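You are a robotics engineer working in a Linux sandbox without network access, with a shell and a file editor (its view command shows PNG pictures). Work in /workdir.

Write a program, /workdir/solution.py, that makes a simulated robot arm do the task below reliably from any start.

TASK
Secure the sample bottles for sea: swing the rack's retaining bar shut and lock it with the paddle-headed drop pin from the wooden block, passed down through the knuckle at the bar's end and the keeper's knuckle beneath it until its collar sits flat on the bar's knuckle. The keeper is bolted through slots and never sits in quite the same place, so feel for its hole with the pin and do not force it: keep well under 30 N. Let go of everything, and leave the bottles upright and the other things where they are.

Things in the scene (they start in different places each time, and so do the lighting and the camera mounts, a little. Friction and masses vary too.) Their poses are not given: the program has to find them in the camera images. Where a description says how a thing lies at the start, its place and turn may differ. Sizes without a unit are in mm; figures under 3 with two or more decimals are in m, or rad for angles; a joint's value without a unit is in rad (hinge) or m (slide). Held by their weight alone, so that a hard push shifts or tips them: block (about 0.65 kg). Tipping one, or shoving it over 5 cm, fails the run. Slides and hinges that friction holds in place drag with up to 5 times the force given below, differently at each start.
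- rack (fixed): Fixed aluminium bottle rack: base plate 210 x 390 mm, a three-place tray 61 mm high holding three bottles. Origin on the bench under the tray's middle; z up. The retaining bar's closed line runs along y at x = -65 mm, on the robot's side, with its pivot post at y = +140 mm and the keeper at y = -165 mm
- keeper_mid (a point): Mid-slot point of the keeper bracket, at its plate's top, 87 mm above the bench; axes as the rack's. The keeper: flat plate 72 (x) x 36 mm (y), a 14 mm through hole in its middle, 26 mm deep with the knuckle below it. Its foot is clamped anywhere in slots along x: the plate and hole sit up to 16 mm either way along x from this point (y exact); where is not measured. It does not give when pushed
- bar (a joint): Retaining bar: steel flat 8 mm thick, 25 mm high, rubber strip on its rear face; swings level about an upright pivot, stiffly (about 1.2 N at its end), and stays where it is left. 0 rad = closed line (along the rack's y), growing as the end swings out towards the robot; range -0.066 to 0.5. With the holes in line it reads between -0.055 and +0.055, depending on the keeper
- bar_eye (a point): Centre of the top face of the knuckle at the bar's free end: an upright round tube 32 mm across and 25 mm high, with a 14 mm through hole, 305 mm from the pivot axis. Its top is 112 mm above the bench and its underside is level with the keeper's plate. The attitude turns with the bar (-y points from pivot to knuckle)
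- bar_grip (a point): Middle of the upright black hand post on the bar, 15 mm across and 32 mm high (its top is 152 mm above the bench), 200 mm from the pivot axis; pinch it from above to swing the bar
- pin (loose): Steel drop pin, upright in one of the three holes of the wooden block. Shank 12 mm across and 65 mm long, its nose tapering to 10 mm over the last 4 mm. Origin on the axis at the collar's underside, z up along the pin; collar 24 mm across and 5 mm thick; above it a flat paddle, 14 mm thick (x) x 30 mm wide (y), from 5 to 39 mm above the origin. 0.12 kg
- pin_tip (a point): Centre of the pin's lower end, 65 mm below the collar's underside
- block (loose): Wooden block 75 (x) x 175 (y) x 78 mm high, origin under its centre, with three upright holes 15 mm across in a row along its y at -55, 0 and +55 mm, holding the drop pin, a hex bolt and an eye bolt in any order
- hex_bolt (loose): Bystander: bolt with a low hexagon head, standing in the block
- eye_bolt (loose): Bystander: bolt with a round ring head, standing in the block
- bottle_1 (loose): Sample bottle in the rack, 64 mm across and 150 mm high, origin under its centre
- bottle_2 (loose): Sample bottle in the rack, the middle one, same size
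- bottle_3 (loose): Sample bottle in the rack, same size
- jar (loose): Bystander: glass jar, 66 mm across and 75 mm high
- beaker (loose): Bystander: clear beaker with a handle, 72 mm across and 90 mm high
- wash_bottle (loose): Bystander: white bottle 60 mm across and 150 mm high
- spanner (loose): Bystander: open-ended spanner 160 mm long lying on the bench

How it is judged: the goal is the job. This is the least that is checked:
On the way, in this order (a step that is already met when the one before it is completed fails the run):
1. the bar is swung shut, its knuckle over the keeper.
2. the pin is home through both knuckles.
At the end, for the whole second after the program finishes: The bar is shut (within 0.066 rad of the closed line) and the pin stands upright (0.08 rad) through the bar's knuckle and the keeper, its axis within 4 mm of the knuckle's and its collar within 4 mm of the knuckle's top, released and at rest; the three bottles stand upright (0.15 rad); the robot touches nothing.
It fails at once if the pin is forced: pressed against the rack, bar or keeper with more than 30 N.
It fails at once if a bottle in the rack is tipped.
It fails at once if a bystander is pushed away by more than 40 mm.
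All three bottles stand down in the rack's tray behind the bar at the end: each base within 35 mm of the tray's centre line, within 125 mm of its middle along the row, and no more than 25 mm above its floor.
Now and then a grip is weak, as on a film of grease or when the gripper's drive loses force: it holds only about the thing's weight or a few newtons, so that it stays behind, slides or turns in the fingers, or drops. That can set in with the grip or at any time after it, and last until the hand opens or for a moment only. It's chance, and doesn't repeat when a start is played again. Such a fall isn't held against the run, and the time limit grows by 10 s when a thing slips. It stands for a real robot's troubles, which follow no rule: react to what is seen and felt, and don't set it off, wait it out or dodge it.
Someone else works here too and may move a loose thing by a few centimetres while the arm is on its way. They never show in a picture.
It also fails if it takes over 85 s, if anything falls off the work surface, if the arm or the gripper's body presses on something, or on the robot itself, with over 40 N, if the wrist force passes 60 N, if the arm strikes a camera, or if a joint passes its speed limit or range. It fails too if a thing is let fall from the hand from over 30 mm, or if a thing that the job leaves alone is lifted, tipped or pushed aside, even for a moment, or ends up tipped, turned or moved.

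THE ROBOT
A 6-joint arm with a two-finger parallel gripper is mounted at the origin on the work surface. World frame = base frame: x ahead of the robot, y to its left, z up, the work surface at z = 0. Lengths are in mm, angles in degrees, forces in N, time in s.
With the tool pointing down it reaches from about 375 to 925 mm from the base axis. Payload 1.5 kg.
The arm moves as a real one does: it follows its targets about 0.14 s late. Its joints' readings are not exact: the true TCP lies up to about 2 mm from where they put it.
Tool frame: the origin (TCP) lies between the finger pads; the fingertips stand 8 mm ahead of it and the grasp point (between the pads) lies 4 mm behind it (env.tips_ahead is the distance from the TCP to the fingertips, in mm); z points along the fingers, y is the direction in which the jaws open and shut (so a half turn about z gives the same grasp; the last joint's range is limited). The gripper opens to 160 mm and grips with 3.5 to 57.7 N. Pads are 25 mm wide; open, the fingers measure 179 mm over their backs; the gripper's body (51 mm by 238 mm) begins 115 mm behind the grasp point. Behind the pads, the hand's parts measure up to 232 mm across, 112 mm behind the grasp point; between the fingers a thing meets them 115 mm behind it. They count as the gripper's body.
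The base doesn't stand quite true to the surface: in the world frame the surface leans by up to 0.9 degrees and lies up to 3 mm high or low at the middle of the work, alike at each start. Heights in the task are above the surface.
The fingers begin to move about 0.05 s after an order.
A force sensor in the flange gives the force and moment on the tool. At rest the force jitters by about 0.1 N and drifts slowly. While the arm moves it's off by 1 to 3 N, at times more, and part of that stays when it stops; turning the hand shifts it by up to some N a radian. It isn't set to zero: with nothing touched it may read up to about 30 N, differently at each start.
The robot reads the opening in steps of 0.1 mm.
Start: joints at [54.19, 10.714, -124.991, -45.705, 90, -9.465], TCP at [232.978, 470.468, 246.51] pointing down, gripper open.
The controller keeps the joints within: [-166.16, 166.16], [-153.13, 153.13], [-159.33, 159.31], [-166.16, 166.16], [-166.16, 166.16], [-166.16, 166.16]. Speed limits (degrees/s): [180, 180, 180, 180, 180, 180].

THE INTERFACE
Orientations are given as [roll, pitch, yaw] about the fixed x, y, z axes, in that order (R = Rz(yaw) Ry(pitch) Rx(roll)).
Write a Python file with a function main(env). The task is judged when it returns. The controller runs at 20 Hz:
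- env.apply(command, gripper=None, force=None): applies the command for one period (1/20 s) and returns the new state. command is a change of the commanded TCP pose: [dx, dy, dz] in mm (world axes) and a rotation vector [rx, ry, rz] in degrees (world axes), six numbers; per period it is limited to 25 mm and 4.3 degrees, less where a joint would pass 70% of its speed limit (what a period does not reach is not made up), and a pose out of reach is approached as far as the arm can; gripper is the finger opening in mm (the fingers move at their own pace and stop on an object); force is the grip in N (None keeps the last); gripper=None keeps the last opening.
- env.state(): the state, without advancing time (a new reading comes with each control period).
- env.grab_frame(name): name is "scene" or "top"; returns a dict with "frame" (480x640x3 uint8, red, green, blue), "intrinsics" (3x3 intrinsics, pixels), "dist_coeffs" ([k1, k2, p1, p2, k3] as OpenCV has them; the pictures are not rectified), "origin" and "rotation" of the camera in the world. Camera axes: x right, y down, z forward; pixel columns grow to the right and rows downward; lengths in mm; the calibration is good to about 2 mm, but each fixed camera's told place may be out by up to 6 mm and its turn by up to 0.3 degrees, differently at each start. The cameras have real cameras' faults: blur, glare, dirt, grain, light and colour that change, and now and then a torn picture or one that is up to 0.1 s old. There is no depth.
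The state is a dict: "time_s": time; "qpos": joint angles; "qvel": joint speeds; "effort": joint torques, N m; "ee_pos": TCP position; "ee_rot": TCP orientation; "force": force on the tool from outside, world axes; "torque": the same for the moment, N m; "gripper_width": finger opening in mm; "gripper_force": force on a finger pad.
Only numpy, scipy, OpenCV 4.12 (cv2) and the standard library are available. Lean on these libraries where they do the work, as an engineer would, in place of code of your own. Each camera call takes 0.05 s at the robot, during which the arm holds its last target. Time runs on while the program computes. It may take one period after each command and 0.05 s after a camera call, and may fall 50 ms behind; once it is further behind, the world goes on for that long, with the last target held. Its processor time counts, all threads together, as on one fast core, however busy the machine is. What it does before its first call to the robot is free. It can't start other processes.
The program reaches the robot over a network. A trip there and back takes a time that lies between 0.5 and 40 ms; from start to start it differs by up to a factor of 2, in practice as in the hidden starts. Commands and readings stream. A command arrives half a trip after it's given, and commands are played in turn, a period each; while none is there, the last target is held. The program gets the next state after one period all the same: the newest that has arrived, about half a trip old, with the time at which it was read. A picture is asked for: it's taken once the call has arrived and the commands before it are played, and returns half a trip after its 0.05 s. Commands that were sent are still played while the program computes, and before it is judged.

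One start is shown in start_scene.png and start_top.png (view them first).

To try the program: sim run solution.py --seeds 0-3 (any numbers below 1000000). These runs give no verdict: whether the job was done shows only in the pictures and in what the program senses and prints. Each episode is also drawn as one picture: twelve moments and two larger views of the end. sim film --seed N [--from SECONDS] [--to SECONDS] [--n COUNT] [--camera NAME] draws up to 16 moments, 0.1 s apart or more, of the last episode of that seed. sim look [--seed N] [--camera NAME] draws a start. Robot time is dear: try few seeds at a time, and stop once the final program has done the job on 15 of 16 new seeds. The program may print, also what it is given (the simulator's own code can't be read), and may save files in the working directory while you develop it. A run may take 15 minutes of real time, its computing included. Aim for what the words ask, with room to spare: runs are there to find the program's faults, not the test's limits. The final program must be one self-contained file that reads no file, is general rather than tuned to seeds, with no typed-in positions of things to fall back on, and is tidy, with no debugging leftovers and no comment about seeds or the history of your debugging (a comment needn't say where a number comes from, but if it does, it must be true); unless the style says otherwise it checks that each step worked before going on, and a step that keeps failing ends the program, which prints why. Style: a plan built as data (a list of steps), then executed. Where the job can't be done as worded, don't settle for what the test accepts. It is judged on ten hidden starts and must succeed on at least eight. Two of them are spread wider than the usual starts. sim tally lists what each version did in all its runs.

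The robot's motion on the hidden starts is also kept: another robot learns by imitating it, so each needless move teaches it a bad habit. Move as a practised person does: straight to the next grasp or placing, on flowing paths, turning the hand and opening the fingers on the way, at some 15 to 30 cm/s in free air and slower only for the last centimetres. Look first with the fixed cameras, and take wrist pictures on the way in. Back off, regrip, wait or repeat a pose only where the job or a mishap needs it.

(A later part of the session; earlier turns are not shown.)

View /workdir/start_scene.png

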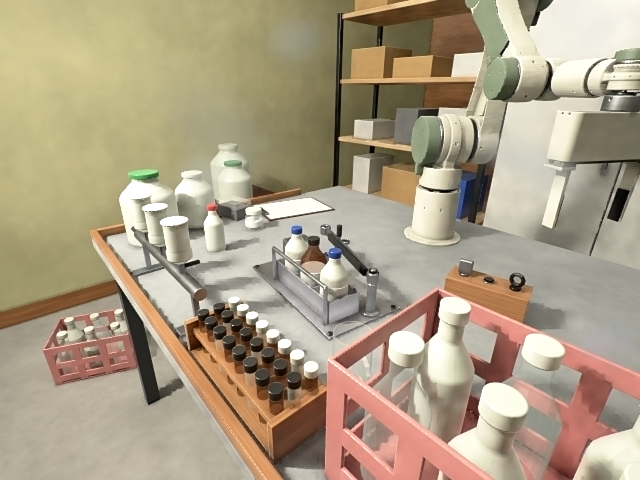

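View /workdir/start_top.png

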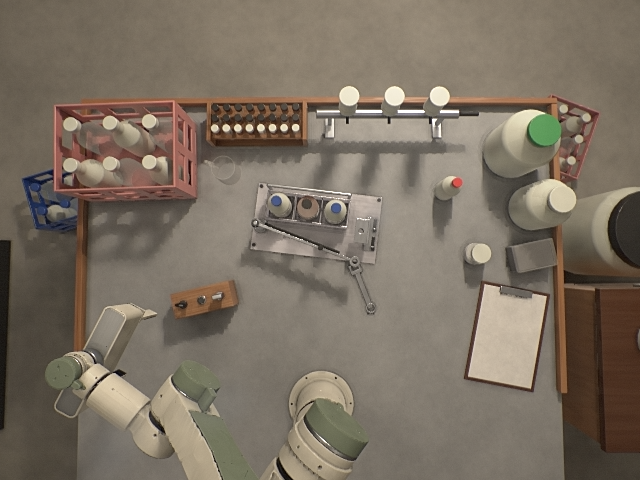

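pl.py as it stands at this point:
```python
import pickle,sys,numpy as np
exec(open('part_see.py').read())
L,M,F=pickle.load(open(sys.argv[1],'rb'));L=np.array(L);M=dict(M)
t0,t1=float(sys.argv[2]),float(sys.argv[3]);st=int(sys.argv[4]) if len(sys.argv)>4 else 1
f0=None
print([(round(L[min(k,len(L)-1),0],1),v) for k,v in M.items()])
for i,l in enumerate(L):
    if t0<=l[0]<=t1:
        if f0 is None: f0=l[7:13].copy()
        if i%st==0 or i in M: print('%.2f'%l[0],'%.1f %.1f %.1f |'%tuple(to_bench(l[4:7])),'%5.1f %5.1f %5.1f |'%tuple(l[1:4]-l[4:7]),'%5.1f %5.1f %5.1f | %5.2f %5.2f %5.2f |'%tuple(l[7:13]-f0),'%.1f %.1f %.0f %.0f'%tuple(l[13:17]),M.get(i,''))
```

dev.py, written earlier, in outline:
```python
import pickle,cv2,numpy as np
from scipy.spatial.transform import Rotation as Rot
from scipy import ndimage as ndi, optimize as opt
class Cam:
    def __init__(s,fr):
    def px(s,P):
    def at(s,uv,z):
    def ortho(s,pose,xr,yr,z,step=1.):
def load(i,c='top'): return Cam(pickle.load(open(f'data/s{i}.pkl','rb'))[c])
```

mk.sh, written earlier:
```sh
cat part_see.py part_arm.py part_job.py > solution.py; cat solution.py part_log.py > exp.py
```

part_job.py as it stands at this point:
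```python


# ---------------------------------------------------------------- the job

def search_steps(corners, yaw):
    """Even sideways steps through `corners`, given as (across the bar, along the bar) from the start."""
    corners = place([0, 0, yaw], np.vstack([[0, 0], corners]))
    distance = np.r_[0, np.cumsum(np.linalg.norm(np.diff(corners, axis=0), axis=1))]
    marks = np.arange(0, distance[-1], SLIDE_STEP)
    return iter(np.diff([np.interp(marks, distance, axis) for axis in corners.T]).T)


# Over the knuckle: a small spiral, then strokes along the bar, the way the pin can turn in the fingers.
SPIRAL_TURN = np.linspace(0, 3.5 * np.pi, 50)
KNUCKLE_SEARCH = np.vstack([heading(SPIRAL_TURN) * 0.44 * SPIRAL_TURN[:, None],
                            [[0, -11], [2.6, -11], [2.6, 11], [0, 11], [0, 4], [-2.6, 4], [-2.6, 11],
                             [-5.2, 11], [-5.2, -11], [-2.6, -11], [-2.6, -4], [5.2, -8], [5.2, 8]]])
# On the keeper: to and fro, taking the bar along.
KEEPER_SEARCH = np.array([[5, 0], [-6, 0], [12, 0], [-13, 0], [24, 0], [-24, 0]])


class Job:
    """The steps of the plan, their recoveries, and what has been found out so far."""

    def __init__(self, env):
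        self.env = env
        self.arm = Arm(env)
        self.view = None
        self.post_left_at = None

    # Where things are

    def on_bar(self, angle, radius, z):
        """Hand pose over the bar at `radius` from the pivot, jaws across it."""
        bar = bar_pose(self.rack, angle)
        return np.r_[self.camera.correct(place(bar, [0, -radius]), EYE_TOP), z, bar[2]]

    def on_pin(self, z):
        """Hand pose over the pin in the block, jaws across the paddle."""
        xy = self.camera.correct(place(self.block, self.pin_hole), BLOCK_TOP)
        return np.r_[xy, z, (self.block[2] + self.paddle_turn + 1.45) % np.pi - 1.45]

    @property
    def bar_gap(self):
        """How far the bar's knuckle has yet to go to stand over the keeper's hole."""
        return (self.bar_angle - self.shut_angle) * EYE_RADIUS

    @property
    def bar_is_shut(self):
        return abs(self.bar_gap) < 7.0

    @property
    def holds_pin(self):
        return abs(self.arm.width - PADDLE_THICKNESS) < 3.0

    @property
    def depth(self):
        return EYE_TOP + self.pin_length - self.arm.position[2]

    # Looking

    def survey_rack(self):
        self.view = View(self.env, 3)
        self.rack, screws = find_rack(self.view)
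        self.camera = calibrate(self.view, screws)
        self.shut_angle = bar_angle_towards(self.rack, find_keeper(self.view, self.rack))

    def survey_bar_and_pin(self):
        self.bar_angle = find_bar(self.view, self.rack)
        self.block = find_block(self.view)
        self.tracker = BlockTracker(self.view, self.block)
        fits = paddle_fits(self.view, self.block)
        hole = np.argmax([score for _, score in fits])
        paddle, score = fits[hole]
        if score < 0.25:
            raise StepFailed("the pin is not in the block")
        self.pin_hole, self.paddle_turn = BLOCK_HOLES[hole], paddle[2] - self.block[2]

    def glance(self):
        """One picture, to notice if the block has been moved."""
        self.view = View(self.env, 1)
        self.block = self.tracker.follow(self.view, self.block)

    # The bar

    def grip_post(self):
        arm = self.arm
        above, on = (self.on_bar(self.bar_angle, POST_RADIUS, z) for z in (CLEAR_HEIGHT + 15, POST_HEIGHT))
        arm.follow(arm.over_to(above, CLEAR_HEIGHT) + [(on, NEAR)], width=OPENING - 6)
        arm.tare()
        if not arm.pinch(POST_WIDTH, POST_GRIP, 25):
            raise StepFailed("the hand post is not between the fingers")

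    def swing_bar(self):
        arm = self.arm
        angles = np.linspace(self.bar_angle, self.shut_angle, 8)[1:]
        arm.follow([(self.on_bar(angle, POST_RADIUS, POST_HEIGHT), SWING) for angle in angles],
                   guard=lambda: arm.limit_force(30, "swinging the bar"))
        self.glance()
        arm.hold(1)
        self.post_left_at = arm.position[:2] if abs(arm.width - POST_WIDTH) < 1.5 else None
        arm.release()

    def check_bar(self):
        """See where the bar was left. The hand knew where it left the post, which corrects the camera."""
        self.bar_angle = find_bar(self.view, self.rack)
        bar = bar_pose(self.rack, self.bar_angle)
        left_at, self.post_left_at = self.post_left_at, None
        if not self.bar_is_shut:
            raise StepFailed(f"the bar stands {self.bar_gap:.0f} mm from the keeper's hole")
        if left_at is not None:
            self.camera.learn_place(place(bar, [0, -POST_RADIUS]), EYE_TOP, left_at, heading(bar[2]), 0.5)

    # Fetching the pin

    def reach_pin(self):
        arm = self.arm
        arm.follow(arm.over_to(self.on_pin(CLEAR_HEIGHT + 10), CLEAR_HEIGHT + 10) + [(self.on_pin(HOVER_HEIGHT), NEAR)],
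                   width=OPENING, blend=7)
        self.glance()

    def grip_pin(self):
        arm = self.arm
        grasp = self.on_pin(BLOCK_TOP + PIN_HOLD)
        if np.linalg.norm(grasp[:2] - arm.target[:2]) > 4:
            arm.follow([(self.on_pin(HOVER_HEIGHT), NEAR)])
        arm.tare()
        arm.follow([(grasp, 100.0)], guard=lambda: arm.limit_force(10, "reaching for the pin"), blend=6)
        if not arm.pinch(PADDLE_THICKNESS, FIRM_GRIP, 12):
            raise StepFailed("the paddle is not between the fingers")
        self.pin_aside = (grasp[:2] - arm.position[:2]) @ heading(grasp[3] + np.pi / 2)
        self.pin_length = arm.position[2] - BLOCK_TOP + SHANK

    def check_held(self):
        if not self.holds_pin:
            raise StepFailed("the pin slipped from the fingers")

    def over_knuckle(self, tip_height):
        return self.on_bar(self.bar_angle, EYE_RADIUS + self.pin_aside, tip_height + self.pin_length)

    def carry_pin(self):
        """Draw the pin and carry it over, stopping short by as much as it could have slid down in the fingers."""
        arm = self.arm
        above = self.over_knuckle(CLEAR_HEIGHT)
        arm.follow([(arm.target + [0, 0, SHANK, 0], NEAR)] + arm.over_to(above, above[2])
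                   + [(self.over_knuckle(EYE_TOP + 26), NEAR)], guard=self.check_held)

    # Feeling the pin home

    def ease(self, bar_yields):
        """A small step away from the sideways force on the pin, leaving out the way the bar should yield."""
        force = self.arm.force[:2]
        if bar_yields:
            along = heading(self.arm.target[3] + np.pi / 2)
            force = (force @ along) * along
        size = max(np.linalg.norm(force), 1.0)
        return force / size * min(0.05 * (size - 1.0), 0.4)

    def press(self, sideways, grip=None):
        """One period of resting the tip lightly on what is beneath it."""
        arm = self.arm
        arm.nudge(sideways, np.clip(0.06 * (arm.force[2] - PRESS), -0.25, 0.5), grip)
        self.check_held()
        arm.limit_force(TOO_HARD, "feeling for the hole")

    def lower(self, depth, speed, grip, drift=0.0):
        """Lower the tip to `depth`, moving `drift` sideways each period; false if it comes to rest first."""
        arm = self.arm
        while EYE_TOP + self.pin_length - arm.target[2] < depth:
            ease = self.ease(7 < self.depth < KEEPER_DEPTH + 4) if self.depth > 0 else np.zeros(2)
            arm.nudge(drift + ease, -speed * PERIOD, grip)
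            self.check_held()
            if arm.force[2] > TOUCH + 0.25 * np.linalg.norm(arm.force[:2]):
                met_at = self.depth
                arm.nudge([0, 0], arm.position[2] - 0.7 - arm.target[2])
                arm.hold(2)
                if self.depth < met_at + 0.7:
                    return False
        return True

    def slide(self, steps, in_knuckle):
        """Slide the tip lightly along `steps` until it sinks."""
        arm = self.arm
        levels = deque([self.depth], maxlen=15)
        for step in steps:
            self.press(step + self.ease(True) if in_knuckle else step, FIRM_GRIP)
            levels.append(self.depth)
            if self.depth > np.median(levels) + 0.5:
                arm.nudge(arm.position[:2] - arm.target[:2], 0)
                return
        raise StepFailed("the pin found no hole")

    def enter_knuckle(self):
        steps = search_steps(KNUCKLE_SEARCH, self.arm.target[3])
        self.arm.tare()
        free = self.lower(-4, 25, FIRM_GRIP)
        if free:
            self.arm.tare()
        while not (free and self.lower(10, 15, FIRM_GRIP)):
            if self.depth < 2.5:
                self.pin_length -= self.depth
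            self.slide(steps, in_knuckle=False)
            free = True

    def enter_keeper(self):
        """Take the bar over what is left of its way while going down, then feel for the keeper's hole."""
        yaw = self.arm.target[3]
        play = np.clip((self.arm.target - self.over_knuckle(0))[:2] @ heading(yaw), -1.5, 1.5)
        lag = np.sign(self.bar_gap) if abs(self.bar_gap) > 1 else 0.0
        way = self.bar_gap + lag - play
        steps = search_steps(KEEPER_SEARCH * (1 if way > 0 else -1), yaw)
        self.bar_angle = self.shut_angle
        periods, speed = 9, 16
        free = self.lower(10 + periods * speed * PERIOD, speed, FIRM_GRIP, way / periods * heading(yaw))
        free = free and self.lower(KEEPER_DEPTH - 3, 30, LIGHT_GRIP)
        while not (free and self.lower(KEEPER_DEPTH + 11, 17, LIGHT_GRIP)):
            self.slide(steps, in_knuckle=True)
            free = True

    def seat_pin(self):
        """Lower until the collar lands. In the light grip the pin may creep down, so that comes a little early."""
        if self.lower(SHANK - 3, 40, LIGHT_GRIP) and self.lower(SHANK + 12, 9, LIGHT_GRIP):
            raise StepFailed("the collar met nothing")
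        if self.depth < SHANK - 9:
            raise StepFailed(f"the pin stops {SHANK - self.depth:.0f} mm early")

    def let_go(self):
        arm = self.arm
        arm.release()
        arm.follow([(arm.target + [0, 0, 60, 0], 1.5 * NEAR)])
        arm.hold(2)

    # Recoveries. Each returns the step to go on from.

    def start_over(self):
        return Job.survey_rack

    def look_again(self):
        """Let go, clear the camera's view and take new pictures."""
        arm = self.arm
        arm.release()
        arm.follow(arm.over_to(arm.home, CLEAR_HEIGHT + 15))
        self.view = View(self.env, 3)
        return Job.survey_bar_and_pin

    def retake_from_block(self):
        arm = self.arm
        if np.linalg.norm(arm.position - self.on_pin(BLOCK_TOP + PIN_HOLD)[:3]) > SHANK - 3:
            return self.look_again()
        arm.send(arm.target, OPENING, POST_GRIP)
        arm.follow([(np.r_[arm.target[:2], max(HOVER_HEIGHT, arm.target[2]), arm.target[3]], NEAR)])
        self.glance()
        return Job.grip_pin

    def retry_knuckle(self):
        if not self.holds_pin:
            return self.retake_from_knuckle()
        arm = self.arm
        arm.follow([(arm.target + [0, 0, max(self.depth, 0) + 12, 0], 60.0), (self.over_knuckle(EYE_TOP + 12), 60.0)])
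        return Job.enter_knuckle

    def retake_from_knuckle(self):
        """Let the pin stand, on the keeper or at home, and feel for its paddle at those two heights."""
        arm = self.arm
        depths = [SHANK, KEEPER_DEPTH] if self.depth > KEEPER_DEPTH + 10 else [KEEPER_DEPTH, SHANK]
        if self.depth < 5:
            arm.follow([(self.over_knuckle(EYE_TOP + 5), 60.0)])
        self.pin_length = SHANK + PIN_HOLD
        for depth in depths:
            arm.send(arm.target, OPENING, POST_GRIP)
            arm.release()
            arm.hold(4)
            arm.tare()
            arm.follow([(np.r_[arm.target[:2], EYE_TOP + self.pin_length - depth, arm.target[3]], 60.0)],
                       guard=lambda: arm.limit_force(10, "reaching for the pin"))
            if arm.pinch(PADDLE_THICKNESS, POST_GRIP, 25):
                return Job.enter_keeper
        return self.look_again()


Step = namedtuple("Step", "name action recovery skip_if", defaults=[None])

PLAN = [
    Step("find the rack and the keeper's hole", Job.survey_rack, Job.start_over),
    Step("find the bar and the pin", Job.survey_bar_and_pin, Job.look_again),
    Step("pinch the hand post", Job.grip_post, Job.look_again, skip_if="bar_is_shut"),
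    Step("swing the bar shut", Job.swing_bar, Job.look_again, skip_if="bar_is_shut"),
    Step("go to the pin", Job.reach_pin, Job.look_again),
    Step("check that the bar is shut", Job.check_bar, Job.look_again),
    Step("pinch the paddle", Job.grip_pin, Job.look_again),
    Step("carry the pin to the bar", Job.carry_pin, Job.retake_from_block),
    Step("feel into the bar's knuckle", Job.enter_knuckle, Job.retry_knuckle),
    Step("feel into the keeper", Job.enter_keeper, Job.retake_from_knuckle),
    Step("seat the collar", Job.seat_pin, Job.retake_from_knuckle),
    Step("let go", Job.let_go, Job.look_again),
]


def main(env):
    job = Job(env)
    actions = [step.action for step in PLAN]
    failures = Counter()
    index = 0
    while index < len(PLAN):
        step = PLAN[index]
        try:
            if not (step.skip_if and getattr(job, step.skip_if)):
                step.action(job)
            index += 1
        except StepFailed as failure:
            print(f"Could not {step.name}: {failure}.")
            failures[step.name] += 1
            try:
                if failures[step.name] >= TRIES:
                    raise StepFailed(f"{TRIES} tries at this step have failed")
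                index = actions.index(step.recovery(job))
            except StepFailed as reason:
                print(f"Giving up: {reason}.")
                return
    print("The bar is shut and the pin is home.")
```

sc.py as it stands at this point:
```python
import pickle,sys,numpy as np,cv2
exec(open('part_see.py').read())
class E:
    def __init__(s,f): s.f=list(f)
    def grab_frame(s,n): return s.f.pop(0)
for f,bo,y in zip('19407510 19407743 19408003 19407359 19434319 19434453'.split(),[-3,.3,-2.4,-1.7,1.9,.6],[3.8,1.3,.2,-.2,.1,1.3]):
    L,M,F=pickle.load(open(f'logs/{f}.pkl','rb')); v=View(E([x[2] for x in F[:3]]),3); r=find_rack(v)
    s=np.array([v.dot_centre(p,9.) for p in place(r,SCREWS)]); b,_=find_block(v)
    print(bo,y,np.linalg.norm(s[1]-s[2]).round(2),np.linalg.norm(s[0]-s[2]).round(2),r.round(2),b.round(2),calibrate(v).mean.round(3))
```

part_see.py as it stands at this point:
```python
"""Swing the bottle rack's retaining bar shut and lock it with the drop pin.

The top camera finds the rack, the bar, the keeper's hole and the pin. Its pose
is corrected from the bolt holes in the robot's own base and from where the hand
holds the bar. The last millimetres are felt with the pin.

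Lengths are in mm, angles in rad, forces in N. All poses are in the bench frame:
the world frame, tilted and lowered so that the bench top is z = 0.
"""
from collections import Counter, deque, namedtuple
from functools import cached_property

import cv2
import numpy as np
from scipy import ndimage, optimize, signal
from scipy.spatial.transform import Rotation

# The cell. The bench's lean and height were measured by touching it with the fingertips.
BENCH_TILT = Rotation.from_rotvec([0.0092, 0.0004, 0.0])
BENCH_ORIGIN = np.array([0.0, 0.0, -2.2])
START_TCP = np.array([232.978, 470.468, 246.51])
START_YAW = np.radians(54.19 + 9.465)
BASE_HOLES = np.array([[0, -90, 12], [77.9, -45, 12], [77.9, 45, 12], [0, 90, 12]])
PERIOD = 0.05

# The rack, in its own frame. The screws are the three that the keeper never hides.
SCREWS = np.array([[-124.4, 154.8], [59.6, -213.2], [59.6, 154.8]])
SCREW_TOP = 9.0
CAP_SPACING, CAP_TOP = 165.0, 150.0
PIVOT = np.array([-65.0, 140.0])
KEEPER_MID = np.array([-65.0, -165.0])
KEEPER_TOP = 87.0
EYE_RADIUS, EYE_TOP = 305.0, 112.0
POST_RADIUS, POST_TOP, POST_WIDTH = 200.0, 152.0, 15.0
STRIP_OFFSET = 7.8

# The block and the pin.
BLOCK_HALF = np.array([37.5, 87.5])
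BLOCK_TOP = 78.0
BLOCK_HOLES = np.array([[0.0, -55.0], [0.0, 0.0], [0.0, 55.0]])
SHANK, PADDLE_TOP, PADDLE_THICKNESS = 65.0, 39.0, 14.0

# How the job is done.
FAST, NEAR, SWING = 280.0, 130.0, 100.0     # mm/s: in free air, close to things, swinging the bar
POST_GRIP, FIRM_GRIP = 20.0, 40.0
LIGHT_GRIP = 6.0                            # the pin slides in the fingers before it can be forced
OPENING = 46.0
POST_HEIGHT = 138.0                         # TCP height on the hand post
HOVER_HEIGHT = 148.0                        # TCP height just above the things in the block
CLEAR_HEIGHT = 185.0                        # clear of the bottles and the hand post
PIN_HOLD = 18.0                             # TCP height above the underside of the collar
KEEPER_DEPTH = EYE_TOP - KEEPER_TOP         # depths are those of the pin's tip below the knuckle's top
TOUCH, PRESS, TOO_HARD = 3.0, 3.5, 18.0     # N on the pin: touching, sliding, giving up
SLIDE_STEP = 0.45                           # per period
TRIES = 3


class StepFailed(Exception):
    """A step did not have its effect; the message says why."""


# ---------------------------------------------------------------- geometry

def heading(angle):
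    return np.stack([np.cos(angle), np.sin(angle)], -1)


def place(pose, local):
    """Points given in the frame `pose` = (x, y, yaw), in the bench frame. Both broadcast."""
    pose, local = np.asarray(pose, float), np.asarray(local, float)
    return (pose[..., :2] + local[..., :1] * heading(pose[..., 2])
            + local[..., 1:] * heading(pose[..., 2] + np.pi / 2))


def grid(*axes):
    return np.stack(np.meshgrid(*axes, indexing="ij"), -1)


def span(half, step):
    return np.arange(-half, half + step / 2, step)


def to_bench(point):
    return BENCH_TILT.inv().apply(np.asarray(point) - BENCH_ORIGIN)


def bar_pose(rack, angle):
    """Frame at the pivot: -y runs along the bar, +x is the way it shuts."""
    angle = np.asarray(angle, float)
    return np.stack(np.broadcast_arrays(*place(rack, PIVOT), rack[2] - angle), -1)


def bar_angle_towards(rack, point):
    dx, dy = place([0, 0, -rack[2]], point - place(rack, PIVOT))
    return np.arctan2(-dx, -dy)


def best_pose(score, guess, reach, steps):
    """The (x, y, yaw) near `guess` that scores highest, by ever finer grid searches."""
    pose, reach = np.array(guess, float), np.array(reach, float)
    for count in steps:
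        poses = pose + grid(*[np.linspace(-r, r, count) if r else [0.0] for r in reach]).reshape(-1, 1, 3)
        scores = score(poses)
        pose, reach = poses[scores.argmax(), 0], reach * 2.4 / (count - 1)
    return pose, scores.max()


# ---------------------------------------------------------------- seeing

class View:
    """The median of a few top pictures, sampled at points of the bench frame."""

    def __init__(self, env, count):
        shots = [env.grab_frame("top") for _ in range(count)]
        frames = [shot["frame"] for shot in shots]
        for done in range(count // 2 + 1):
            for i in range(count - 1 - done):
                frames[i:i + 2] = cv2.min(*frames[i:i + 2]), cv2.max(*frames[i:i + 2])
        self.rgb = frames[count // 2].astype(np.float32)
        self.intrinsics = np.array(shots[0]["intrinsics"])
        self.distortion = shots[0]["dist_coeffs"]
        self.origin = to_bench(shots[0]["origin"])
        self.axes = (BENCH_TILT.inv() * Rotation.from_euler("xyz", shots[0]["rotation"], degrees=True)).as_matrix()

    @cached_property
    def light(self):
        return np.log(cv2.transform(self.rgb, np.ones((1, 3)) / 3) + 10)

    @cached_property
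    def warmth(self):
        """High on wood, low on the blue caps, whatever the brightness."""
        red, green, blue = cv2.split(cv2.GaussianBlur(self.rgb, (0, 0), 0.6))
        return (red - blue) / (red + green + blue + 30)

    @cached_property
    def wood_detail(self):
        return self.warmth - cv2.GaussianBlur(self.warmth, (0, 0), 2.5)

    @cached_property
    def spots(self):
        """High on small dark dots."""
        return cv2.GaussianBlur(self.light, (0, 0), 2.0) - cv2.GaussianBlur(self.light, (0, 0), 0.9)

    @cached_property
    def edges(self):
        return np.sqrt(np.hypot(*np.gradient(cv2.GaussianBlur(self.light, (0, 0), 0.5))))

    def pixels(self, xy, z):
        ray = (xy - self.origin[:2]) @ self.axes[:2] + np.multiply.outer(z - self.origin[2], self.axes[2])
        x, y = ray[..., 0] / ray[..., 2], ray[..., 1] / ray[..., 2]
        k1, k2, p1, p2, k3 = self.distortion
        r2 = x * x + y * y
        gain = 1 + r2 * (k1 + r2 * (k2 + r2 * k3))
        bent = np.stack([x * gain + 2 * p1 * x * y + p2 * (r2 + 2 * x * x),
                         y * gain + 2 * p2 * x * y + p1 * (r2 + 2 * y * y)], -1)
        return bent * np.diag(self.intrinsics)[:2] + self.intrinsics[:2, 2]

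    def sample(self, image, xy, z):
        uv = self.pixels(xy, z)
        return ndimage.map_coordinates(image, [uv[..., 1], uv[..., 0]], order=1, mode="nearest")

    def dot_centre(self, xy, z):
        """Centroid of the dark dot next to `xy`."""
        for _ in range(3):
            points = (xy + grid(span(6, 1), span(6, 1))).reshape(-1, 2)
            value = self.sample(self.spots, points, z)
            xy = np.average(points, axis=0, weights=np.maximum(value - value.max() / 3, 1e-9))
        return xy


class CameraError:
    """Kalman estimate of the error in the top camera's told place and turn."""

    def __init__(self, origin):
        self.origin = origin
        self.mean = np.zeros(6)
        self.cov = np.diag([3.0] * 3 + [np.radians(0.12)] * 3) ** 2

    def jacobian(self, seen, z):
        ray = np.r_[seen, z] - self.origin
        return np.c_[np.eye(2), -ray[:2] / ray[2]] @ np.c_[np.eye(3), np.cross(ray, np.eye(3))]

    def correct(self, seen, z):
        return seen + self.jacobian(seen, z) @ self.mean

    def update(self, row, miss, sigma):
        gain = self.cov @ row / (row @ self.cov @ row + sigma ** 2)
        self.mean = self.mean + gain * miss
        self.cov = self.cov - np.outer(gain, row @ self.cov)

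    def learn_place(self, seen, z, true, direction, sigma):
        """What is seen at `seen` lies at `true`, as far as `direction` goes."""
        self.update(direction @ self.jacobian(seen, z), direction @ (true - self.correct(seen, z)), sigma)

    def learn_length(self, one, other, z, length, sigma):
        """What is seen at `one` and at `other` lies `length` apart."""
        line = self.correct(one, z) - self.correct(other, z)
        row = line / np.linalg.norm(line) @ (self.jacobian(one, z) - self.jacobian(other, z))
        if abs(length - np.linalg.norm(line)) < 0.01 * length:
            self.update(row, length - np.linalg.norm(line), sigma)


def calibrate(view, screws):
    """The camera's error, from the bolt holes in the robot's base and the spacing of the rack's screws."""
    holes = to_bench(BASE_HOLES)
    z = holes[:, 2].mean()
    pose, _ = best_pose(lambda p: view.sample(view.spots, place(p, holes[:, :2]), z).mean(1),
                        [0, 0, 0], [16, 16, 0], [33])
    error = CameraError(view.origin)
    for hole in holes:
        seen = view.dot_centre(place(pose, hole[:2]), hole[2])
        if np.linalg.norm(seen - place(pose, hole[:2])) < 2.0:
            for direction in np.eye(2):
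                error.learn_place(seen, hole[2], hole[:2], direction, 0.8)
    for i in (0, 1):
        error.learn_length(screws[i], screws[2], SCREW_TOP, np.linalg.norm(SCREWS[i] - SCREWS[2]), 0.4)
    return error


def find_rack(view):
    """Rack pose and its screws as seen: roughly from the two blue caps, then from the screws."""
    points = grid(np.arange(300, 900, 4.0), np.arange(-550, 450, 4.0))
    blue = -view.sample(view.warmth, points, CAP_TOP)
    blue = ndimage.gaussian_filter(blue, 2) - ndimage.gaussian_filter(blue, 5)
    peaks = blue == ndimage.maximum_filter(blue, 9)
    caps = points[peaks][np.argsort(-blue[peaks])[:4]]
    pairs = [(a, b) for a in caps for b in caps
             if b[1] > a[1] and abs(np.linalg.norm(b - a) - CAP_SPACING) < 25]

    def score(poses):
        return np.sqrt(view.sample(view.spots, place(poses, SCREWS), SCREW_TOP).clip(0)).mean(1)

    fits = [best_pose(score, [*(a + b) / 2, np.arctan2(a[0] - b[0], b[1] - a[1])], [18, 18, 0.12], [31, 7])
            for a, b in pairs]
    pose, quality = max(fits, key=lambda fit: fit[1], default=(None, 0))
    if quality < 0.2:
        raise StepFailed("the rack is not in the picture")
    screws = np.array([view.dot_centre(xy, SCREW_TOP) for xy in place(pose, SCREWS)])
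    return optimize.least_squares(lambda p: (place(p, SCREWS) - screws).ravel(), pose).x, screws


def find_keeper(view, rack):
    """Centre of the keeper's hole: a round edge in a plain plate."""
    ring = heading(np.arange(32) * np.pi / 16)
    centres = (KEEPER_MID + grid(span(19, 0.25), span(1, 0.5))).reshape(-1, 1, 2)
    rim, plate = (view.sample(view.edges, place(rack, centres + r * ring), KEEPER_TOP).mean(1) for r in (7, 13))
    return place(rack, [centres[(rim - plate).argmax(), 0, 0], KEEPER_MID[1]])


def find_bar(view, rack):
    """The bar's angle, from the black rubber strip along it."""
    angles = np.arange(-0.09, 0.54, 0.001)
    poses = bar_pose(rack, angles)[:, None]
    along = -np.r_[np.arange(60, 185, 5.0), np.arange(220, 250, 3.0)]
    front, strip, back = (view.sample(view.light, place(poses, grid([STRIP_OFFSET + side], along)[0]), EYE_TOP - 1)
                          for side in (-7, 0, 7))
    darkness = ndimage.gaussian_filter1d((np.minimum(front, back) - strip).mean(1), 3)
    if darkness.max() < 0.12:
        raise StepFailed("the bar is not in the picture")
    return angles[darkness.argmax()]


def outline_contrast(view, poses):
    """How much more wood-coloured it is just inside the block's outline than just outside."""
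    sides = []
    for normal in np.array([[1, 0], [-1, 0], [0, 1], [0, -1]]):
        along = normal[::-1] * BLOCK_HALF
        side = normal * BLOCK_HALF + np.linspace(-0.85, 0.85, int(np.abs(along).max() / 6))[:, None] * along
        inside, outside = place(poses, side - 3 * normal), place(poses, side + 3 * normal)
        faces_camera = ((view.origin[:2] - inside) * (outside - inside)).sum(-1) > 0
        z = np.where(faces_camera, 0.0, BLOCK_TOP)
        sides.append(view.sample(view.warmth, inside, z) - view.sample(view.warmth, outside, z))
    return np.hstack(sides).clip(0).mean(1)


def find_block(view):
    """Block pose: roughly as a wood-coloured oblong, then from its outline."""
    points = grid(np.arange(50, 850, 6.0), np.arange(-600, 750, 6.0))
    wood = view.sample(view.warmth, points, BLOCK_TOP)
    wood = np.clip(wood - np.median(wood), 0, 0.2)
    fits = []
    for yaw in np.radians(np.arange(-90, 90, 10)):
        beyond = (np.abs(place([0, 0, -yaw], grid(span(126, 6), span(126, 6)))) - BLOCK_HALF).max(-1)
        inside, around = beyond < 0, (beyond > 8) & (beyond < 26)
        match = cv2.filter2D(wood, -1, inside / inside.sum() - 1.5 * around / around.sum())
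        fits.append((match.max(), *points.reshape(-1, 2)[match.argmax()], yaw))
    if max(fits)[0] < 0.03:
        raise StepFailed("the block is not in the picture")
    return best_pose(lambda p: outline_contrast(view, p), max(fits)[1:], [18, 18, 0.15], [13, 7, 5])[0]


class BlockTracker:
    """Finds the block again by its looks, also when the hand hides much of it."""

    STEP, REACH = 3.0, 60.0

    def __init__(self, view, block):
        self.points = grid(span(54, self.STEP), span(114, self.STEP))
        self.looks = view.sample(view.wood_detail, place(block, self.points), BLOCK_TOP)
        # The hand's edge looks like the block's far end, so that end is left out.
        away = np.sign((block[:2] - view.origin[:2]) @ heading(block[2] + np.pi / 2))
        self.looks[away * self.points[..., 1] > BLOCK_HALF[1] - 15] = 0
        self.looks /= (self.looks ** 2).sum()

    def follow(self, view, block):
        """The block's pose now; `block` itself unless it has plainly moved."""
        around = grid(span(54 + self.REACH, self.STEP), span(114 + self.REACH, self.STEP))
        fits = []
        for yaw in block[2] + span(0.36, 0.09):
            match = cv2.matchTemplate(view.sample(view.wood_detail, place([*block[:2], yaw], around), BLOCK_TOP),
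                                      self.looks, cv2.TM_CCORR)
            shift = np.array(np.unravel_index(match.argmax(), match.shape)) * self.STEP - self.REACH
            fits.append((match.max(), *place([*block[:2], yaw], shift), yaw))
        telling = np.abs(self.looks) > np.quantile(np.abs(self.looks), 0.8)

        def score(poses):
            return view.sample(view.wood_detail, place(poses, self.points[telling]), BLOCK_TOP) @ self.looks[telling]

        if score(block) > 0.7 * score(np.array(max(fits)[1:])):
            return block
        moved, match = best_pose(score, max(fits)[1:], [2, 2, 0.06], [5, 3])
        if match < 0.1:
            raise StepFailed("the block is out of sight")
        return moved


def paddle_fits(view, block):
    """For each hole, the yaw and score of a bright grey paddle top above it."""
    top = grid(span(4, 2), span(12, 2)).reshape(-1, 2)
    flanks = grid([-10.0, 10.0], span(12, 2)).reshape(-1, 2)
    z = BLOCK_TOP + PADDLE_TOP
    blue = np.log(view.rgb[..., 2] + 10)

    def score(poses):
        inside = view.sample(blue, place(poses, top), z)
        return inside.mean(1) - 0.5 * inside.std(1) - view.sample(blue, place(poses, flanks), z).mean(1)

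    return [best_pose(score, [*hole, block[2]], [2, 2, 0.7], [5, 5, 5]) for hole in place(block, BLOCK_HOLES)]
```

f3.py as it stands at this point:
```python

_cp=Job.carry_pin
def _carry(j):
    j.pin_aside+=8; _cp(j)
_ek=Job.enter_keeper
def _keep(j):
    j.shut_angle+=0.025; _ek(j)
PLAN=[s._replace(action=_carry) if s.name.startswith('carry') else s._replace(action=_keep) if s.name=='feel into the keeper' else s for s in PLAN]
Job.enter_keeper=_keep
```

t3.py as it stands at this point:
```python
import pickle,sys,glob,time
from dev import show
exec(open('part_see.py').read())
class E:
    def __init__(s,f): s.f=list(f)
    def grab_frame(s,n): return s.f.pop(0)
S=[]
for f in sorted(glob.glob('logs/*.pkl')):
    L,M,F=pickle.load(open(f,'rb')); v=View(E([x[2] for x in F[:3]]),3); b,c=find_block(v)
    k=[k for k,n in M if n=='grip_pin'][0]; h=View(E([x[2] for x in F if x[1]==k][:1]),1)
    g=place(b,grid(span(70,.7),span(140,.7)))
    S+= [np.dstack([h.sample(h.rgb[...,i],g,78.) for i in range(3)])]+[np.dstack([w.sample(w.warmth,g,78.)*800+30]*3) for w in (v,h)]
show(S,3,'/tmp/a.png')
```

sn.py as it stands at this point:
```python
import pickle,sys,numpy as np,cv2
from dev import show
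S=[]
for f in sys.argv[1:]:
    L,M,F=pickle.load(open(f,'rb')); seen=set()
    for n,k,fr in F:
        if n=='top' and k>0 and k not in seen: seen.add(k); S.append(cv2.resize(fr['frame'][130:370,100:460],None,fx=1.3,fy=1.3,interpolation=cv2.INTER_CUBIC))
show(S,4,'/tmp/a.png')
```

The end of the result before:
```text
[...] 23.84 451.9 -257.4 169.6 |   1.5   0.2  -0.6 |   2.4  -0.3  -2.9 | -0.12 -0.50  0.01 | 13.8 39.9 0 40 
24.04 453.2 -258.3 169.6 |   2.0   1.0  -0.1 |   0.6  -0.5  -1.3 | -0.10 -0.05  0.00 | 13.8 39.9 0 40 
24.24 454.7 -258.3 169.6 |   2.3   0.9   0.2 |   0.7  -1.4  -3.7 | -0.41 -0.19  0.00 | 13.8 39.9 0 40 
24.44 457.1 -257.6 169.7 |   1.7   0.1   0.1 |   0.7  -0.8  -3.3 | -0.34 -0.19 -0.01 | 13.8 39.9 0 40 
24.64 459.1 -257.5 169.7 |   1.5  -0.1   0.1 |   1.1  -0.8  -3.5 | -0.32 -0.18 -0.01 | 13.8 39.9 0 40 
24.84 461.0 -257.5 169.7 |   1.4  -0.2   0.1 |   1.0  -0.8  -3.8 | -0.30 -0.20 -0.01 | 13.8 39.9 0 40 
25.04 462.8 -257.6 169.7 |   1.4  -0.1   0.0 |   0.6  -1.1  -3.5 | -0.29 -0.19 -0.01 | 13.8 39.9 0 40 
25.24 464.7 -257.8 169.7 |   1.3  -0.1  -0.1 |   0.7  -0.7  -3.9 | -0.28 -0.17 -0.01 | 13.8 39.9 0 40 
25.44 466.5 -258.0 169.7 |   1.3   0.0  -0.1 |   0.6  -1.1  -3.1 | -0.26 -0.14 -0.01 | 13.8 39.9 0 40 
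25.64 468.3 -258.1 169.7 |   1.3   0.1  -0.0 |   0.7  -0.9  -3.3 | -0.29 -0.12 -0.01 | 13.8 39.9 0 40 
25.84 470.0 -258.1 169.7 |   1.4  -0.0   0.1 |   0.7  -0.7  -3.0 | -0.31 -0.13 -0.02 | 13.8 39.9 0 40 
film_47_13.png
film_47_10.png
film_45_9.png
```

```bash
cd /workdir; python3 - <<'E'
s=open('part_job.py').read()
a=s.index("# Over the knuckle: a small"); b=s.index("# On the keeper: to")
s=s[:a]+'''# Over the knuckle: a small spiral, then strokes along the bar, which is the way the pin can turn in the
# fingers. The strokes go towards the pivot first, because the other way the tip can slide off the rim.
SPIRAL_TURN = np.linspace(0, 3.5 * np.pi, 50)
KNUCKLE_SEARCH = np.vstack([heading(-SPIRAL_TURN) * 0.44 * SPIRAL_TURN[:, None],
                            [[0, 12], [2.6, 12], [2.6, -10], [0, -10], [0, -4], [-2.6, -4], [-2.6, 12],
                             [-5.2, 9], [-5.2, -8], [-2.6, -10], [-2.6, -4], [5.2, -8], [5.2, 9]]])
'''+s[b:]
s=s.replace('''            self.slide(steps, in_knuckle=False)
            free = True
''','''            self.slide(steps, in_knuckle=False)
            free = True
        outwards = heading(self.arm.target[3] - np.pi / 2)
        beyond = (self.arm.target - self.over_knuckle(0))[:2] @ outwards
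        if beyond > 5 and not self.meets_wall(outwards):
            self.pin_aside += beyond - (EYE_WIDTH + SHANK_WIDTH) / 2
            raise StepFailed("the pin slid off the outside of the knuckle")
''')
s=s.replace('''    def enter_knuckle(self):
''','''    def meets_wall(self, direction):
        """Whether a short move that way is stopped."""
        arm = self.arm
        start = arm.target
        for _ in range(16):
            arm.nudge(0.4 * direction, 0)
            met = arm.force[:2] @ direction < -3.0
            if met:
                break
        arm.send(start)
        return met

    def enter_knuckle(self):
''')
s=s.replace('''        hole = np.argmax([score for _, score in fits])
        paddle, score = fits[hole]
        if score < 0.25:
            raise StepFailed("the pin is not in the block")
        self.pin_hole, self.paddle_turn = BLOCK_HOLES[hole], paddle[2] - self.block[2]
''','''        hole = np.argmax([score for _, score in fits])
        paddle, score = fits[hole]
        if score < 0.2 or (self.pin_drawn and hole != self.pin_hole):
            raise StepFailed("the pin is not in the block")
        self.pin_hole, self.paddle_turn = hole, paddle[2] - self.block[2]
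''')
s=s.replace("place(self.block, self.pin_hole)","place(self.block, BLOCK_HOLES[self.pin_hole])")
s=s.replace('''        self.post_left_at = None

    # Where''','''        self.post_left_at = None
        self.pin_drawn = False

    # Where''')
s=s.replace('''        above = self.over_knuckle(CLEAR_HEIGHT)
''','''        self.pin_drawn = True
        above = self.over_knuckle(CLEAR_HEIGHT)
''')
open('part_job.py','w').write(s)
s=open('part_see.py').read()
s=s.replace("EYE_RADIUS, EYE_TOP = 305.0, 112.0","EYE_RADIUS, EYE_TOP, EYE_WIDTH = 305.0, 112.0, 32.0").replace("SHANK, PADDLE_TOP, PADDLE_THICKNESS = 65.0, 39.0, 14.0","SHANK, SHANK_WIDTH, PADDLE_TOP, PADDLE_THICKNESS = 65.0, 12.0, 39.0, 14.0")
open('part_see.py','w').write(s)
E
sh mk.sh; cat exp.py f3.py > e3.py; sed 's/pin_aside+=8/pin_aside+=-7/; s/+=0.025/-=0.02/' e3.py > e4.py;  sed 's/pin_aside+=8/pin_aside+=15/; s/+=0.025/+=0/' e3.py > e5.py; rm logs/*
(sim run e3.py --seeds 10; sim run e4.py --seeds 13; sim run e5.py --seeds 9; sim run exp.py --seeds 24-35) 2>&1| grep -v 'drawn\|printed' | sed 's/peaks.*limit)://'
```

```text
seed 10: ran (30.17 s, 0.07 s of it while the program computed)
   {'wrist_N': 8.65, 'joint_speed': 0.29}
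    logs/20094190.pkl
      gap -0.7 (slide d0.0 3.8s) | knuckle [ 0.  10.4] (slide d25.1 6.3s) | keeper [-0.6 10.1] | seat 64.8 dlen -0.6
    The bar is shut and the pin is home.
1 run
seed 13: ran (32.58 s, 0.08 s of it while the program computed)
   {'wrist_N': 11.92, 'joint_speed': 0.22}
    logs/20130683.pkl
      gap 0.2 (slide d-0.0 6.2s) | knuckle [ 1.2 -8. ] (slide d24.8 5.8s) | keeper [ 1.2 -6. ] | seat 64.7 dlen -0.6
    The bar is shut and the pin is home.
1 run
seed 9: ran (24.72 s, 0.09 s of it while the program computed)
   {'wrist_N': 9.71, 'joint_speed': 0.25}
    logs/20167101.pkl
      gap 1.4 (slide d0.0 4.0s) | knuckle [-0.1 12.3] | keeper [ 2.1 12.1] | seat 64.9 dlen -0.5
    The bar is shut and the pin is home.
1 run
seed 24: ran (20.12 s, 0.09 s of it while the program computed)
   {'wrist_N': 9.84, 'joint_speed': 0.24}
    logs/20194667.pkl
      gap 1.2 (slide d0.0 0.8s) | knuckle [-0.2  2.5] | keeper [2.1 2.2] | seat 64.1 dlen -1.2
    The bar is shut and the pin is home.
seed 25: ran (21.67 s, 0.08 s of it while the program computed)
   {'wrist_N': 10.6, 'joint_speed': 0.24}
    logs/20194685.pkl
      gap -0.6 (slide d0.0 0.6s) | knuckle [-1.8  1.1] | keeper [-0.9  0.9] | seat 64.6 dlen -0.9
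    The bar is shut and the pin is home.
seed 26: ran (20.08 s, 0.08 s of it while the program computed)
   {'wrist_N': 12.06, 'joint_speed': 0.27}
    logs/20194718.pkl
      gap 2.5 (slide d0.0 0.9s) | knuckle [0.1 2.7] | keeper [3.3 2.4] | seat 64.7 dlen -0.6
    The bar is shut and the pin is home.
seed 27: ran (19.43 s, 0.1 s of it while the program computed)
   {'wrist_N': 10.98, 'joint_speed': 0.22}
    logs/20194523.pkl
      gap -0.4 | knuckle [0.1 0.1] (slide d25.8 0.4s) | keeper [-2.1  0.3] | seat 65.5 dlen 0.0
    The bar is shut and the pin is home.
seed 28: ran (19.81 s, 0.09 s of it while the program computed)
   {'wrist_N': 12.41, 'joint_speed': 0.26}
    logs/20219636.pkl
      gap -0.4 (slide d0.0 0.3s) | knuckle [-0.4 -0.1] | keeper [-0.5  0.5] | seat 64.1 dlen -1.2
    The bar is shut and the pin is home.
seed 29: ran (22.9 s, 0.1 s of it while the program computed)
   {'wrist_N': 9.79, 'joint_speed': 0.25}
    logs/20221000.pkl
    Could not carry the pin to the bar: the pin slipped from the fingers.
      gap -1.7 | knuckle [-0.1  0.1] | keeper [-2.4  0.3] | seat 65.4 dlen 0.0
    The bar is shut and the pin is home.
seed 30: ran (21.94 s, 0.1 s of it while the program computed)
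   {'wrist_N': 12.19, 'joint_speed': 0.21}
    logs/20221812.pkl
      gap 0.4 (slide d-0.0 0.8s) | knuckle [-1.7  3.4] | keeper [0.2 3.2] | seat 64.8 dlen -0.8
    The bar is shut and the pin is home.
seed 31: ran (19.68 s, 0.09 s of it while the program computed)
   {'wrist_N': 9.87, 'joint_speed': 0.23}
    logs/20223855.pkl
      gap 0.3 | knuckle [-0.  -0.2] | keeper [ 0.4 -0. ] | seat 65.4 dlen 0.0
    The bar is shut and the pin is home.
seed 32: ran (18.67 s, 0.07 s of it while the program computed)
   {'wrist_N': 7.73, 'joint_speed': 0.22}
    logs/20249466.pkl
      gap -1.3 | knuckle [0.3 0.2] | keeper [-2.2  0.1] | seat 62.9 dlen 0.0
    The bar is shut and the pin is home.
seed 33: ran (19.9 s, 0.09 s of it while the program computed)
   {'wrist_N': 10.55, 'joint_speed': 0.21}
    logs/20251919.pkl
      gap -0.6 | knuckle [ 0.  -0.2] | keeper [-0.4 -0. ] | seat 65.5 dlen 0.0
    The bar is shut and the pin is home.
seed 34: ran (19.27 s, 0.12 s of it while the program computed)
   {'wrist_N': 11.29, 'joint_speed': 0.25}
    logs/20252663.pkl
      gap 0.8 | knuckle [-0.  -0.2] | keeper [0.7 0.3] | seat 61.0 dlen 0.0
    The bar is shut and the pin is home.
seed 35: ran (20.28 s, 0.1 s of it while the program computed)
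   {'wrist_N': 8.69, 'joint_speed': 0.27}
    logs/20263401.pkl
      gap 0.7 | knuckle [-0.1 -0.2] | keeper [ 0.7 -0.2] | seat 65.2 dlen 0.0
    The bar is shut and the pin is home.
12 run
```

```bash
cd /workdir; python3 pl.py logs/20221000.pkl 8.3 12.5 2 | cut -c1-200; cat > fin.py <<'E'
import pickle,sys,glob
from dev import show
exec(open('part_see.py').read())
class E:
    def __init__(s,f): s.f=list(f)
    def grab_frame(s,n): return s.f.pop(0)
S=[]
for f in sorted(glob.glob('logs/*.pkl'))[-16:]:
    L,M,F=pickle.load(open(f,'rb')); p=to_bench(L[-1][4:7])
    for n,k,fr in F[-2:]:
        v=View(E([fr]),1); u=v.pixels(p[:2],125.); S.append(cv2.resize(cv2.getRectSubPix(v.rgb,(56,56),tuple(u)),None,fx=4,fy=4,interpolation=cv2.INTER_CUBIC))
show(S,8,'/tmp/a.png')
E
python3 fin.py; ls pics | grep _29
```

View /tmp/a.png

```text
[(np.float64(0.4), 'grip_post'), (np.float64(4.0), 'swing_bar'), (np.float64(5.3), 'reach_pin'), (np.float64(8.2), 'grip_pin'), (np.float64(9.3), 'carry_pin'), (np.float64(10.4), 'grip_pin'), (np.floa
8.32 471.5 349.5 148.8 |  -1.0  -0.3  -8.5 |   0.0   0.0   0.0 |  0.00  0.00  0.00 | 46.0 0.0 46 20 
8.42 471.9 349.9 145.7 |  -1.5  -0.8 -15.2 |   0.8   0.4   0.5 |  0.03 -0.02 -0.02 | 46.0 0.0 46 20 
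8.52 471.2 349.5 136.7 |  -0.8  -0.5 -16.2 |  -0.0   0.2  -0.1 |  0.01 -0.01 -0.01 | 46.0 0.0 46 20 
8.62 470.2 348.8 125.6 |   0.1  -0.0 -15.0 |  -0.1   1.1  -1.2 |  0.02 -0.01  0.00 | 46.0 0.0 46 20 
8.72 470.1 348.7 115.3 |   0.2  -0.0 -13.8 |   0.7   0.0   0.0 |  0.02 -0.02 -0.01 | 46.0 0.0 46 20 
8.82 470.1 348.5 105.7 |   0.2   0.0  -9.0 |   0.1   0.7   0.8 |  0.02 -0.02 -0.00 | 46.0 0.0 46 20 
8.92 469.5 348.1 98.2 |   0.8   0.3  -2.2 |   0.3   0.5  -1.4 |  0.02 -0.00 -0.02 | 46.0 0.0 46 20 
9.02 469.7 348.2 95.8 |   0.6   0.2   0.2 |  -0.1  -0.2  -0.6 |  0.02 -0.00 -0.01 | 44.5 0.0 0 40 
9.12 470.5 348.7 96.5 |  -0.3  -0.3  -0.5 |  -0.0   0.6  -0.1 |  0.02 -0.01 -0.01 | 28.8 0.0 0 40 
9.22 471.0 348.8 96.7 |  -0.7  -0.4  -0.7 |   1.1   1.2  -1.8 |  0.06 -0.05 -0.01 | 13.8 39.8 0 40 
9.32 470.7 348.9 96.6 |  -0.4  -0.4  -0.4 |  -0.0   0.6   1.5 |  0.07  0.02 -0.02 | 13.8 39.8 0 40 carry_pin
9.42 470.7 348.9 96.6 |  -0.4  -0.4   2.2 |   0.7   0.9   0.3 |  0.05 -0.09 -0.01 | 13.9 13.4 0 40 
9.52 470.3 348.4 97.0 |  -0.1  -0.0   9.7 |   1.7   1.3  -1.7 |  0.11 -0.44 -0.01 | 13.9 7.9 0 40 
9.62 469.0 347.7 100.9 |   1.3   0.6  17.8 |   2.6   1.0  -2.8 |  0.08 -0.45 -0.02 | 14.0 7.9 0 40 
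9.72 468.7 347.8 110.9 |   1.6   0.4  20.8 |   0.2   0.6  -1.4 |  0.01 -0.11 -0.01 | 13.9 7.9 0 40 
9.82 468.9 348.3 124.0 |   1.4  -0.1  20.8 |  -0.4   0.1  -0.0 | -0.09  0.25 -0.01 | 12.1 2.1 0 40 
9.92 469.4 348.6 137.7 |   0.9  -0.3  14.0 |   0.3   0.4   0.2 |  0.01 -0.03 -0.01 | 1.5 0.0 46 20 
10.02 470.5 349.5 150.5 |  -0.2  -1.1   1.2 |   0.4   1.0   1.1 |  0.01 -0.02 -0.00 | 9.2 0.0 46 20 
10.12 470.7 349.4 153.3 |  -0.4  -0.9  -1.6 |   0.9   0.6   0.2 | -0.01 -0.04 -0.01 | 27.8 0.0 46 20 
10.22 469.3 348.4 151.4 |   1.0  -0.0   0.3 |   0.2   0.6  -0.7 |  0.01  0.02 -0.01 | 43.1 0.0 46 20 
10.32 469.4 348.3 151.1 |   0.8   0.1   0.6 |   0.2   0.6  -0.2 |  0.01  0.00 -0.02 | 45.6 0.0 46 20 
10.44 469.7 348.3 151.1 |   0.6   0.1   0.3 |   0.4   0.5   0.1 |  0.02 -0.01 -0.01 | 46.0 0.0 46 20 grip_pin
10.49 469.8 348.4 151.2 |   0.4   0.1  -0.9 |   0.4   0.5   0.0 |  0.01 -0.02 -0.01 | 46.0 0.0 46 20 
10.59 470.0 348.5 151.0 |   0.2   0.0  -7.0 |   0.1   0.1  -0.2 |  0.01  0.00 -0.00 | 46.0 0.0 46 20 
10.69 471.6 349.2 148.7 |  -1.3  -0.7 -14.5 |   0.1   0.3   1.1 |  0.03 -0.04 -0.01 | 46.0 0.0 46 20 
10.79 471.3 349.0 140.3 |  -1.1  -0.4 -16.1 |  -0.1   0.6   0.0 |  0.02 -0.01 -0.01 | 46.0 0.0 46 20 
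10.89 470.2 348.2 129.0 |   0.1   0.4 -14.8 |   0.7  -0.2  -1.0 |  0.01 -0.01 -0.02 | 46.0 0.0 46 20 
10.99 470.2 348.1 118.9 |   0.1   0.4 -14.4 |  -0.2   0.6   0.5 |  0.03 -0.00 -0.01 | 46.0 0.0 46 20 
11.09 470.4 348.2 109.2 |  -0.2   0.4 -11.5 |   0.2   0.7  -0.1 |  0.03 -0.02 -0.01 | 46.0 0.0 46 20 
11.19 470.0 347.8 100.5 |   0.3   0.7  -4.4 |   0.0   0.7  -0.9 |  0.02 -0.02 -0.01 | 46.0 0.0 46 20 
11.29 469.8 347.6 96.0 |   0.5   0.8  -0.0 |   0.3  -0.1  -0.9 |  0.00 -0.00 -0.02 | 46.0 0.0 0 40 
11.39 470.6 348.1 96.2 |  -0.4   0.3  -0.2 |   0.6   0.5  -0.3 |  0.02 -0.02 -0.01 | 37.8 0.0 0 40 
11.49 470.9 348.3 96.4 |  -0.6   0.2  -0.4 |   0.4   0.2  -0.2 |  0.01 -0.00 -0.01 | 19.0 0.0 0 40 
11.59 470.7 348.2 96.3 |  -0.4   0.3  -0.3 |   0.7   0.0  -1.5 |  0.03 -0.05 -0.00 | 13.8 39.9 0 40 
11.64 470.6 348.2 96.3 |  -0.3   0.2  -0.1 |   0.4   0.2  -1.1 | -0.02 -0.05 -0.01 | 13.8 39.9 0 40 carry_pin
11.69 470.6 348.3 96.2 |  -0.3   0.2   0.7 |   0.5   0.2  -1.0 | -0.01 -0.05 -0.01 | 13.8 39.9 0 40 
11.79 470.4 348.3 96.3 |  -0.1   0.0   5.8 |   0.8   0.7  -1.8 |  0.04 -0.04 -0.01 | 13.8 39.9 0 40 
11.89 469.2 347.7 97.8 |   1.0   0.6  14.6 |  -0.1   0.1  -3.1 |  0.02 -0.02 -0.01 | 13.8 39.9 0 40 
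11.99 469.1 347.5 105.4 |   1.2   0.8  19.8 |   0.6   1.6  -2.4 |  0.05 -0.28 -0.01 | 13.8 39.9 0 40 
12.09 469.3 348.0 117.7 |   1.0   0.2  20.6 |   0.8   1.0  -2.3 |  0.00 -0.01 -0.01 | 13.8 39.9 0 40 
12.19 469.7 348.4 131.2 |   0.5  -0.1  20.5 |   1.0   0.7  -0.7 |  0.01 -0.02 -0.01 | 13.8 39.9 0 40 
12.29 469.5 348.3 144.4 |   0.8  -0.1  22.9 |   0.1   0.5  -2.6 |  0.01 -0.02  0.00 | 13.8 39.9 0 40 
12.39 469.0 348.2 158.3 |   1.3  -0.0  27.1 |   0.4   0.2  -3.4 |  0.02 -0.00  0.00 | 13.8 39.9 0 40 
12.49 468.6 348.1 174.8 |   1.7   0.0  30.1 |  -0.2   1.3  -1.7 |  0.00 -0.01 -0.01 | 13.8 39.9 0 40 
film_62_29.png
```

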